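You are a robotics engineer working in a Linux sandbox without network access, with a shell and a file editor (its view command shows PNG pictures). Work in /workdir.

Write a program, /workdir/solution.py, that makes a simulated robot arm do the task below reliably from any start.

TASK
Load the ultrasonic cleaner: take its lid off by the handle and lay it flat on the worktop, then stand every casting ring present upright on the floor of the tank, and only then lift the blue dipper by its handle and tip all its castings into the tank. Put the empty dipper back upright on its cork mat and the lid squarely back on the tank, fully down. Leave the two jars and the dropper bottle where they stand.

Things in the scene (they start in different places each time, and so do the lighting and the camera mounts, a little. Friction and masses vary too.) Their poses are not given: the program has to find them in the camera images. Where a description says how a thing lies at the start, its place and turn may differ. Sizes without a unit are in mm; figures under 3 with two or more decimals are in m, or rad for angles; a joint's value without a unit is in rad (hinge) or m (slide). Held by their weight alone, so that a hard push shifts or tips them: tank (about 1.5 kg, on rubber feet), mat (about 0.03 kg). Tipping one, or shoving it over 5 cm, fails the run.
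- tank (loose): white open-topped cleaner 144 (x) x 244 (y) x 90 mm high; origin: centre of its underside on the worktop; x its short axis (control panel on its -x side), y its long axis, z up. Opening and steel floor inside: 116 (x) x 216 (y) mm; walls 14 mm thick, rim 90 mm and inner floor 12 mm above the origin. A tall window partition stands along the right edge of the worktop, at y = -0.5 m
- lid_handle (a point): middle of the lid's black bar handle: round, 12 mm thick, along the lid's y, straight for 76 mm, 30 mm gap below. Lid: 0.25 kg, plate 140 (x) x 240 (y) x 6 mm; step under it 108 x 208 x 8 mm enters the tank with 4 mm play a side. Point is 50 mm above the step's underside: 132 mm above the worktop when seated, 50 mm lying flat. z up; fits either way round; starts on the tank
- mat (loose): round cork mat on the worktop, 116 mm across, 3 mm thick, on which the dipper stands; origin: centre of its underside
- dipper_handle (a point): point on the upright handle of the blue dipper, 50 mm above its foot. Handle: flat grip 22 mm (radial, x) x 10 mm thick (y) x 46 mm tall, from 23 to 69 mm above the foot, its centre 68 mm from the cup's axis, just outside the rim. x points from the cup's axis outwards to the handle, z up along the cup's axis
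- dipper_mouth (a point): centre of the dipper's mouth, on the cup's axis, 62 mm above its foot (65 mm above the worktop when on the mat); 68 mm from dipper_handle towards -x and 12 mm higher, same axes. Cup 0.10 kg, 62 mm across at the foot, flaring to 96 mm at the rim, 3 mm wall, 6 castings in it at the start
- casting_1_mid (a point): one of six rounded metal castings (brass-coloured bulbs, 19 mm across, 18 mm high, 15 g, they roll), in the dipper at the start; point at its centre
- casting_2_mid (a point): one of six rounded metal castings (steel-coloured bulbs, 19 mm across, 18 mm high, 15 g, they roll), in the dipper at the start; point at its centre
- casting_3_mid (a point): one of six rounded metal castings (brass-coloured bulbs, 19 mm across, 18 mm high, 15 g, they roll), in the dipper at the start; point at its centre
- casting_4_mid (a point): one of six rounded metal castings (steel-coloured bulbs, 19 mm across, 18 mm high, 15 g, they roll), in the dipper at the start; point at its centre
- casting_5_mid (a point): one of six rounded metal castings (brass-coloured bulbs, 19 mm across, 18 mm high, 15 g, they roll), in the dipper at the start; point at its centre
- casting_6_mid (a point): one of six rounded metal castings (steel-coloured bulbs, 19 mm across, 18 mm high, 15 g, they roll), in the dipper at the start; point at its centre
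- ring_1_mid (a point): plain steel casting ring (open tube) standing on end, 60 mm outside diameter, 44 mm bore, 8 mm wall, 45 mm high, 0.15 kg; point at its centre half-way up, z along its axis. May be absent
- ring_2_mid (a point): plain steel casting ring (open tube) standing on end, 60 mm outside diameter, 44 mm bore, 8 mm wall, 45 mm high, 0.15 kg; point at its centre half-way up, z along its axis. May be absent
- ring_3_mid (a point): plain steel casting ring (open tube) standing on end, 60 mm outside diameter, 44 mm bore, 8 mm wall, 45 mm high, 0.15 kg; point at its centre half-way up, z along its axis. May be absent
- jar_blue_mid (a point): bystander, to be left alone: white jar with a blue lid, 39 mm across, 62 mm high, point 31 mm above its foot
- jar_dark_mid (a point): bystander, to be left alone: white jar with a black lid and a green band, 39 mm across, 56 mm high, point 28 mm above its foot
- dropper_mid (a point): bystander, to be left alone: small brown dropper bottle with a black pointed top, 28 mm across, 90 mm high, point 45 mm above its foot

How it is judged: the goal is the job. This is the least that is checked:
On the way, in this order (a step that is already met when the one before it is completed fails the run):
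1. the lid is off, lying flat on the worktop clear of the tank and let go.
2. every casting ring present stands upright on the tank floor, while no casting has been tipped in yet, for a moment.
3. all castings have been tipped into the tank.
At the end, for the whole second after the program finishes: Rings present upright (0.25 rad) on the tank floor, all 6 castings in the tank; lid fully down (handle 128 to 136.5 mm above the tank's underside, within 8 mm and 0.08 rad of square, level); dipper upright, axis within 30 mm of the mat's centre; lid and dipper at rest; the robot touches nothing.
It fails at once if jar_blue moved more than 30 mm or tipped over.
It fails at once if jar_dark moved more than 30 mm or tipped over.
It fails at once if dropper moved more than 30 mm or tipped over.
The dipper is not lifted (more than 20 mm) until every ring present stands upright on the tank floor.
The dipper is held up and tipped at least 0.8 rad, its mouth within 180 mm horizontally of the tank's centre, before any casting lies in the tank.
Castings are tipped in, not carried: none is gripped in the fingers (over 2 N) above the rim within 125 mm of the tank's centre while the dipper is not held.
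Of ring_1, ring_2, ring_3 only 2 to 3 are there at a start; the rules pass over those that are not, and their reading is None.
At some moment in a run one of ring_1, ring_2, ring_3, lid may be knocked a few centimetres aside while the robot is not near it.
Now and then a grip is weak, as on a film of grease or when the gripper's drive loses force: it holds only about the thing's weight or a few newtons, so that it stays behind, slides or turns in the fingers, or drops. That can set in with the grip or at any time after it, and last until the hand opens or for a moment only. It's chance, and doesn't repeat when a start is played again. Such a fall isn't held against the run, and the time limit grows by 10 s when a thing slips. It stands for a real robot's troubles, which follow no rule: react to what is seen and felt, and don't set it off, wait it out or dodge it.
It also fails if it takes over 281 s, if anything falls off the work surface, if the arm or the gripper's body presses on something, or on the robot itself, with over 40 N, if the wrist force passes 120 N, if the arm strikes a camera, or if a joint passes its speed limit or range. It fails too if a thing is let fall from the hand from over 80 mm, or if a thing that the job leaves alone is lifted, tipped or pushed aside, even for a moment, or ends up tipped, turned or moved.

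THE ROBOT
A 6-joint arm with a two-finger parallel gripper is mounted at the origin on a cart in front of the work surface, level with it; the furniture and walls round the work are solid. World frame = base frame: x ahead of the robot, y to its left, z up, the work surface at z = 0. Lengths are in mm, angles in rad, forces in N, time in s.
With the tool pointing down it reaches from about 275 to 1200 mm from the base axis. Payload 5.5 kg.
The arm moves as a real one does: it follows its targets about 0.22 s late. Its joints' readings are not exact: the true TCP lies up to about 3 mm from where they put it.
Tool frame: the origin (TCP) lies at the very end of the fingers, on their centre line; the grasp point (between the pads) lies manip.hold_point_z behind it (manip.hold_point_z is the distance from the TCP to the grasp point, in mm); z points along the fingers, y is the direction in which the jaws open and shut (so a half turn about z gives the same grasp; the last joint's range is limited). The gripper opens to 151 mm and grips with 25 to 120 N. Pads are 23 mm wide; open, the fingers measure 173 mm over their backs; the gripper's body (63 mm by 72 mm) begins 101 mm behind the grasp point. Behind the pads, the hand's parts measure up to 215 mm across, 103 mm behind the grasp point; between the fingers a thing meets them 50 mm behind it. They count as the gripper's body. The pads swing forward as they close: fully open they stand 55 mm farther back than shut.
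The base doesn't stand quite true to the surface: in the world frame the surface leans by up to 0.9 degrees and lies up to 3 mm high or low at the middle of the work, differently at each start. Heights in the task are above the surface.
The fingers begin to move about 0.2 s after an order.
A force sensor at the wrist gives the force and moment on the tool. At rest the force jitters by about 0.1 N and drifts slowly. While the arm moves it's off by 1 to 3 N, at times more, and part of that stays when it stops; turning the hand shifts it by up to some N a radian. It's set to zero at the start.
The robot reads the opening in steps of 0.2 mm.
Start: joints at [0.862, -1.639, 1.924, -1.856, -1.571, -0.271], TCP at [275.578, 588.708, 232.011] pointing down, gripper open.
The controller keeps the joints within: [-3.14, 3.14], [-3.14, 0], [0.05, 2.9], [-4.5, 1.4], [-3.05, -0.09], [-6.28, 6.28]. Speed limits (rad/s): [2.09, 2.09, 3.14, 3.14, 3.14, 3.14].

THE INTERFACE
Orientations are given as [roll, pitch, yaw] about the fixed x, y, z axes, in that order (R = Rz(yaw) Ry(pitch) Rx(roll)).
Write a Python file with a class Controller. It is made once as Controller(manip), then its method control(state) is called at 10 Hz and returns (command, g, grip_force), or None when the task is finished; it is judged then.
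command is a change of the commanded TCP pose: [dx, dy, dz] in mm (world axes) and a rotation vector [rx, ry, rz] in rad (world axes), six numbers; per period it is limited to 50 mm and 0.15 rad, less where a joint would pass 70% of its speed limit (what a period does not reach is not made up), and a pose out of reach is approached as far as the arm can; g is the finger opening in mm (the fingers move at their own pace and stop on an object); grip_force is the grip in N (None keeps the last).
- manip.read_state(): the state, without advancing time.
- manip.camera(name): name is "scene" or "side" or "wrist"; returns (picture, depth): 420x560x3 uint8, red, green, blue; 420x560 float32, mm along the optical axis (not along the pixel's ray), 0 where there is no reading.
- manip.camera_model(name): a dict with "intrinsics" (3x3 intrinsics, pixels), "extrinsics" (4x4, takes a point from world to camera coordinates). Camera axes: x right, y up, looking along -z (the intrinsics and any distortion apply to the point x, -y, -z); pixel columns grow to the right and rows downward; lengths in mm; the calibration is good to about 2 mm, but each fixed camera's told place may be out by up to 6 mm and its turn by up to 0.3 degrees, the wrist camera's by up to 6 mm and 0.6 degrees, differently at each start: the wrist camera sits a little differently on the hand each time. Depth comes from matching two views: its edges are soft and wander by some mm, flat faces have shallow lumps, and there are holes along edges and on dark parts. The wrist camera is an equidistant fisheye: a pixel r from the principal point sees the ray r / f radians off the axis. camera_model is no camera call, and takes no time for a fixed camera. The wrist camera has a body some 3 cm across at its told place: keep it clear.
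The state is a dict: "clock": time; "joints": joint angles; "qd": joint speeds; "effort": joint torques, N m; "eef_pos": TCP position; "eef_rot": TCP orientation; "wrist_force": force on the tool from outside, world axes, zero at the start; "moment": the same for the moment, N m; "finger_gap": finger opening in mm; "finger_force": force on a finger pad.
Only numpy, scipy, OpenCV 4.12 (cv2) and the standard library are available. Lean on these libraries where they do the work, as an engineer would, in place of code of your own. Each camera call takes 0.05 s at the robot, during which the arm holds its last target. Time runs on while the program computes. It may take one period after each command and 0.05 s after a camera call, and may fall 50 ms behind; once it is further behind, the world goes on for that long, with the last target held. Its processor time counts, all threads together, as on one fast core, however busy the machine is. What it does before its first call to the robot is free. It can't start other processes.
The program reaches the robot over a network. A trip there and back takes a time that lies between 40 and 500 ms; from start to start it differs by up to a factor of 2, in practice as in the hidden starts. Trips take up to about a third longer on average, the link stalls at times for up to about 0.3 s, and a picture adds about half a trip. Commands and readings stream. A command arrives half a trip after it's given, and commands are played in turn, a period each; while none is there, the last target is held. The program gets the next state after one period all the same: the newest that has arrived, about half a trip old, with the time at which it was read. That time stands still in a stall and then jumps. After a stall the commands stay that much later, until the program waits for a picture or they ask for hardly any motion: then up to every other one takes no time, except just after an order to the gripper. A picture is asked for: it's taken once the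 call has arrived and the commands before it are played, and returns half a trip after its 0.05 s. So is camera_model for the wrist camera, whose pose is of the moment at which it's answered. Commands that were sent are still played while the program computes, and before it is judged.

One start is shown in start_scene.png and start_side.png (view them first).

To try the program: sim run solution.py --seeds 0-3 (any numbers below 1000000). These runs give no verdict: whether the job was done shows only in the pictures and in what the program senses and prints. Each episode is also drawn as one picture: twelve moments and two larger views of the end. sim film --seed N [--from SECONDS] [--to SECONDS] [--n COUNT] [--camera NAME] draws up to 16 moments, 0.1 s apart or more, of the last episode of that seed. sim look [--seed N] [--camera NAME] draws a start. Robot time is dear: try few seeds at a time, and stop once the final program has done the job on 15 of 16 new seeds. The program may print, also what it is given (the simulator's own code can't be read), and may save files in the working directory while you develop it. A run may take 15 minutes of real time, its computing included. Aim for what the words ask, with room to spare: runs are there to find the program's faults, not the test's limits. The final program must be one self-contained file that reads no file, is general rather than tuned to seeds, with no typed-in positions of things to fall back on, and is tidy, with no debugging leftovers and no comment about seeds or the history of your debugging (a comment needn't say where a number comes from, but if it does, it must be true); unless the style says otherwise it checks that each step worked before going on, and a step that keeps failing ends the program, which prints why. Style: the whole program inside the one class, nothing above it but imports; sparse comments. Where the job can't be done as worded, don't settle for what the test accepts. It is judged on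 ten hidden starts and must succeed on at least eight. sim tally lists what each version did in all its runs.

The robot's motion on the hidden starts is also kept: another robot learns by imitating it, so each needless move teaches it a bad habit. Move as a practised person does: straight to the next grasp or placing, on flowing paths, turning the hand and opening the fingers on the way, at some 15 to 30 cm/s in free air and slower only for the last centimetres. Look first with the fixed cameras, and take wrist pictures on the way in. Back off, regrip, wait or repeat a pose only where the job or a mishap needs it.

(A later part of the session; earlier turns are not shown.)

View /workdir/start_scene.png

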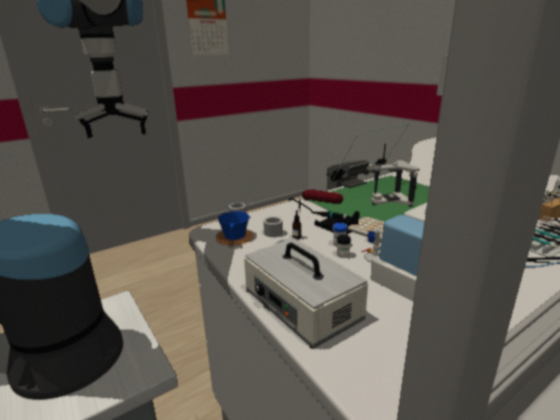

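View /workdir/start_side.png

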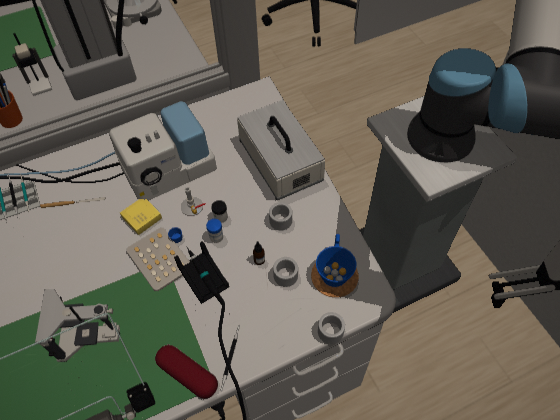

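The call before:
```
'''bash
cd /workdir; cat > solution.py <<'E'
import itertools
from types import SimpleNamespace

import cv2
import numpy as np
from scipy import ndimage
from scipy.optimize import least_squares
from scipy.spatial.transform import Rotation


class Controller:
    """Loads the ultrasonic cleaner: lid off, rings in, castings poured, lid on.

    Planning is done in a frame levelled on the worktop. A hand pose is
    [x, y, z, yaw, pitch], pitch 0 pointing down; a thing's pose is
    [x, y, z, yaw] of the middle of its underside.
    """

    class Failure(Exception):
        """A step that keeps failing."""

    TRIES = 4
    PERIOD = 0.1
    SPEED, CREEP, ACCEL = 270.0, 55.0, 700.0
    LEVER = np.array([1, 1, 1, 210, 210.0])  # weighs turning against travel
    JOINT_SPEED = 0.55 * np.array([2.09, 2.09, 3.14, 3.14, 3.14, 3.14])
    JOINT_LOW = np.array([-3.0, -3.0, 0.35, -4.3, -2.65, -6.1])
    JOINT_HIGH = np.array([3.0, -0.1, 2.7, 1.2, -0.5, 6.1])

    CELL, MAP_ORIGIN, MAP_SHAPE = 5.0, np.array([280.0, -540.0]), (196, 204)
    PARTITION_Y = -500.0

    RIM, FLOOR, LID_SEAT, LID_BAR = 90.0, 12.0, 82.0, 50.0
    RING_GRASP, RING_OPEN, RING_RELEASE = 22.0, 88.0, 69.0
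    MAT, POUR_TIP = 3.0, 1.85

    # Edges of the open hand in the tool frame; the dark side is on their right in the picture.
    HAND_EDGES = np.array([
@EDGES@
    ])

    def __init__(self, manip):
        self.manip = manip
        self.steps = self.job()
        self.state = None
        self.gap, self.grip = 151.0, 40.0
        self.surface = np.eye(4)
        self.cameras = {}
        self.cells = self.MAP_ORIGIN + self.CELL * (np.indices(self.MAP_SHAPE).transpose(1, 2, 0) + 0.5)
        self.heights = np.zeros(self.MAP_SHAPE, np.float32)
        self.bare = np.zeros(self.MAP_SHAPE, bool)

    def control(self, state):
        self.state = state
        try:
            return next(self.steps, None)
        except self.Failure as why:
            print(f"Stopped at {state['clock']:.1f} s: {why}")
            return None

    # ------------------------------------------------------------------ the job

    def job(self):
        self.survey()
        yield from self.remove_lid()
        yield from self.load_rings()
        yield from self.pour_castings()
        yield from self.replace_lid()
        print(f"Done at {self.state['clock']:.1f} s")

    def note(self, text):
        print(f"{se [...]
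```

View /workdir/a.png

```text
0 there is no room for the lid on the worktop
0 t 1.04 0.06 [ 2.25 -3.11  0.85] 1 None 0.42
1 t 0.85 0.08 [ 1.34  4.09 -0.01] 3 [ 457.5  -262.5     0.      0.11] 0.34
2 there is no room for the lid on the worktop
2 t 0.95 0.08 [ 3.84 -0.69 -1.41] 2 None 0.42
3 t 0.97 0.08 [-1.72 -0.95  1.12] 3 [ 462.5  -317.5     0.     -1.61] 0.26
4 there is no room for the lid on the worktop
4 t 1.41 0.07 [-2.   -0.07 -6.12] 2 None 0.42
5 there is no room for the lid on the worktop
5 t 1.51 0.08 [-4.84 -1.91 -4.08] 2 None 0.34
6 there is no room for the lid on the worktop
6 t 1.27 0.05 [-1.15 -2.33  3.1 ] 3 None 0.42
7 t 1.03 0.07 [-1.38  2.28 -0.12] 2 [ 437.5  -272.5     0.     -0.06] 0.34
    tank 8.33 [504.01 -95.87   0.    -0.14]
    dipper 8.53 [526.56 222.84   3.     2.51]
    ring? 4.37 [669.28 163.49   0.     0.  ] 0.02 116.0
    ring? 7.94 [549.28 379.49   0.     0.  ] 0.02 115.0
    ring? 10.63 [ 847.28 -106.51    0.      0.  ] 0.79 138.0
    ring? 11.58 [917.28 287.49   0.     0.  ] 1.42 24.0
    ring? 11.4 [799.28  73.49   0.     0.  ] 0.07 87.0
    ring? 13.06 [761.28  67.49   0.     0.  ] 0.04 96.5
    ring? 15.16 [787.28 139.49   0.     0.  ] 0.09 15.0
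    ring? 13.95 [827.28  45.49   0.     0.  ] 0.1 115.0
    ring? 15.58 [877.28 361.49   0.     0.  ] 1.49 20.0
    ring? 10.55 [835.28 449.49   0.     0.  ] 0.05 14.5
0 there is no room for the lid on the worktop
0 t 1.04 0.06 [ 2.25 -3.11  0.85] 1 None 0.42
    tank 9.17 [545.95  61.63   0.     0.11]
    dipper 7.98 [481.3  271.31   3.     3.35]
    ring? 4.6 [629.63 248.47   0.     0.  ] 0.08 119.0
    ring? 4.89 [683.63  44.47   0.     0.  ] 0.09 123.5
    ring? 5.28 [553.63 372.47   0.     0.  ] 0.08 115.0
    ring? 11.04 [ 857.63 -109.53    0.      0.  ] 0.86 153.5
    ring? 11.72 [773.63  96.47   0.     0.  ] 0.11 18.0
    ring? 14.2 [839.63  -9.53   0.     0.  ] 0.19 124.0
    ring? 14.05 [879.63  -1.53   0.     0.  ] 0.2 126.0
    ring? 13.34 [917.63 286.47   0.     0.  ] 1.53 21.0
    ring? 12.2 [805.63  70.47   0.     0.  ] 0.14 46.0
    ring? 13.89 [785.63 140.47   0.     0.  ] 0.07 16.0
1 t 0.85 0.08 [ 1.34  4.09 -0.01] 3 [ 457.5  -262.5     0.      0.11] 0.34
    tank 10.52 [ 520.33 -172.5     0.     -0.06]
    dipper 8.12 [535.04 309.     3.     3.35]
    ring? 5.22 [501.68 164.25   0.     0.  ] 0.03 124.0
    ring? 5.99 [553.68  54.25   0.     0.  ] 0.03 124.5
    ring? 9.45 [ 875.68 -105.75    0.      0.  ] 0.8 146.5
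    ring? 11.11 [797.68 116.25   0.     0.  ] 0.11 17.0
    ring? 11.84 [849.68  66.25   0.     0.  ] 0.12 121.0
    ring? 12.92 [775.68  76.25   0.     0.  ] 0.04 116.5
    ring? 12.78 [929.68 296.25   0.     0.  ] 1.49 21.0
    ring? 14.17 [889.68 364.25   0.     0.  ] 1.5 22.0
    ring? 13.94 [797.68 160.25   0.     0.  ] 0.11 16.5
    ring? 13.24 [849.68  30.25   0.     0.  ] 0.11 121.0
2 there is no room for the lid on the worktop
2 t 0.95 0.08 [ 3.84 -0.69 -1.41] 2 None 0.42
    tank 8.43 [461.45 -78.53   0.    -0.04]
    dipper 8.15 [452.21 208.     3.     3.14]
    ring? 6.41 [668.83 164.74   0.     0.  ] 0.07 113.0
    ring? 5.53 [578.83 262.74   0.     0.  ] 0.07 113.0
    ring? 4.95 [598.83 378.74   0.     0.  ] 0.07 112.0
    ring? 9.84 [ 862.83 -105.26    0.      0.  ] 0.82 142.0
    ring? 12.72 [840.83  66.74   0.     0.  ] 0.15 113.0
    ring? 14.08 [772.83 102.74   0.     0.  ] 0.07 17.0
    ring? 15.12 [880.83 360.74   0.     0.  ] 1.51 20.0
    ring? 15.41 [786.83 146.74   0.     0.  ] 0.11 15.0
    ring? 13.94 [870.83  42.74   0.     0.  ] 0.13 116.0
    ring? 15.04 [844.83  14.74   0.     0.  ] 0.13 115.0
3 t 0.97 0.08 [-1.72 -0.95  1.12] 3 [ 462.5  -317.5     0.     -1.61] 0.26
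    tank 8.62 [453.84 -62.29   0.    -0.09]
    dipper 12.57 [473.73 266.75   3.     2.93]
    ring? 4.48 [651.78 290.23   0.     0.  ] 0.06 120.0
    ring? 6.37 [503.78 154.23   0.     0.  ] 0.06 113.0
    ring? 10.78 [ 853.78 -111.77    0.      0.  ] 0.59 139.0
    ring? 13.08 [841.78  70.23   0.     0.  ] 0.14 114.0
    ring? 13.41 [767.78  64.23   0.     0.  ] 0.03 111.5
    ring? 14.26 [877.78   6.23   0.     0.  ] 0.14 119.0
    ring? 14.87 [879.78 358.23   0.     0.  ] 1.0 29.0
    ring? 13.9 [841.78  36.23   0.     0.  ] 0.14 117.0
    ring? 15.55 [761.78 140.23   0.     0.  ] 0.03 33.0
    ring? 16.77 [493.78 278.23   0.     0.  ] 0.8 48.0
4 there is no room for the lid on the worktop
4 t 1.41 0.07 [-2.   -0.07 -6.12] 2 None 0.42
    tank 8.72 [439.39 -68.94   0.    -0.  ]
    dipper 9.73 [472.21 276.73   3.     3.77]
Traceback (most recent call last):
  File "/workdir/off1.py", line 18, in <module>
    c.survey();t1=time.process_time();p=c.choose_lid_place()
    ~~~~~~~~^^
  File "/workdir/solution.py", line 100, in survey
    self.dipper = self.spot_dipper(side)
                  ~~~~~~~~~~~~~~~~^^^^^^
  File "/workdir/solution.py", line 763, in spot_dipper
    self.dbg('dipper', misfit, dipper)
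    ~~~~~~~~^^^^^^^^^^^^^^^^^^^^^^^^^^
  File "/workdir/off1.py", line 12, in dbg
    if V: print('   ',*[np.round(x,2) if not isinstance(x,str) else x for x in a])
                        ~~~~~~~~^^^^^
TypeError: unsupported operand type(s) for *: 'NoneType' and 'float'
```

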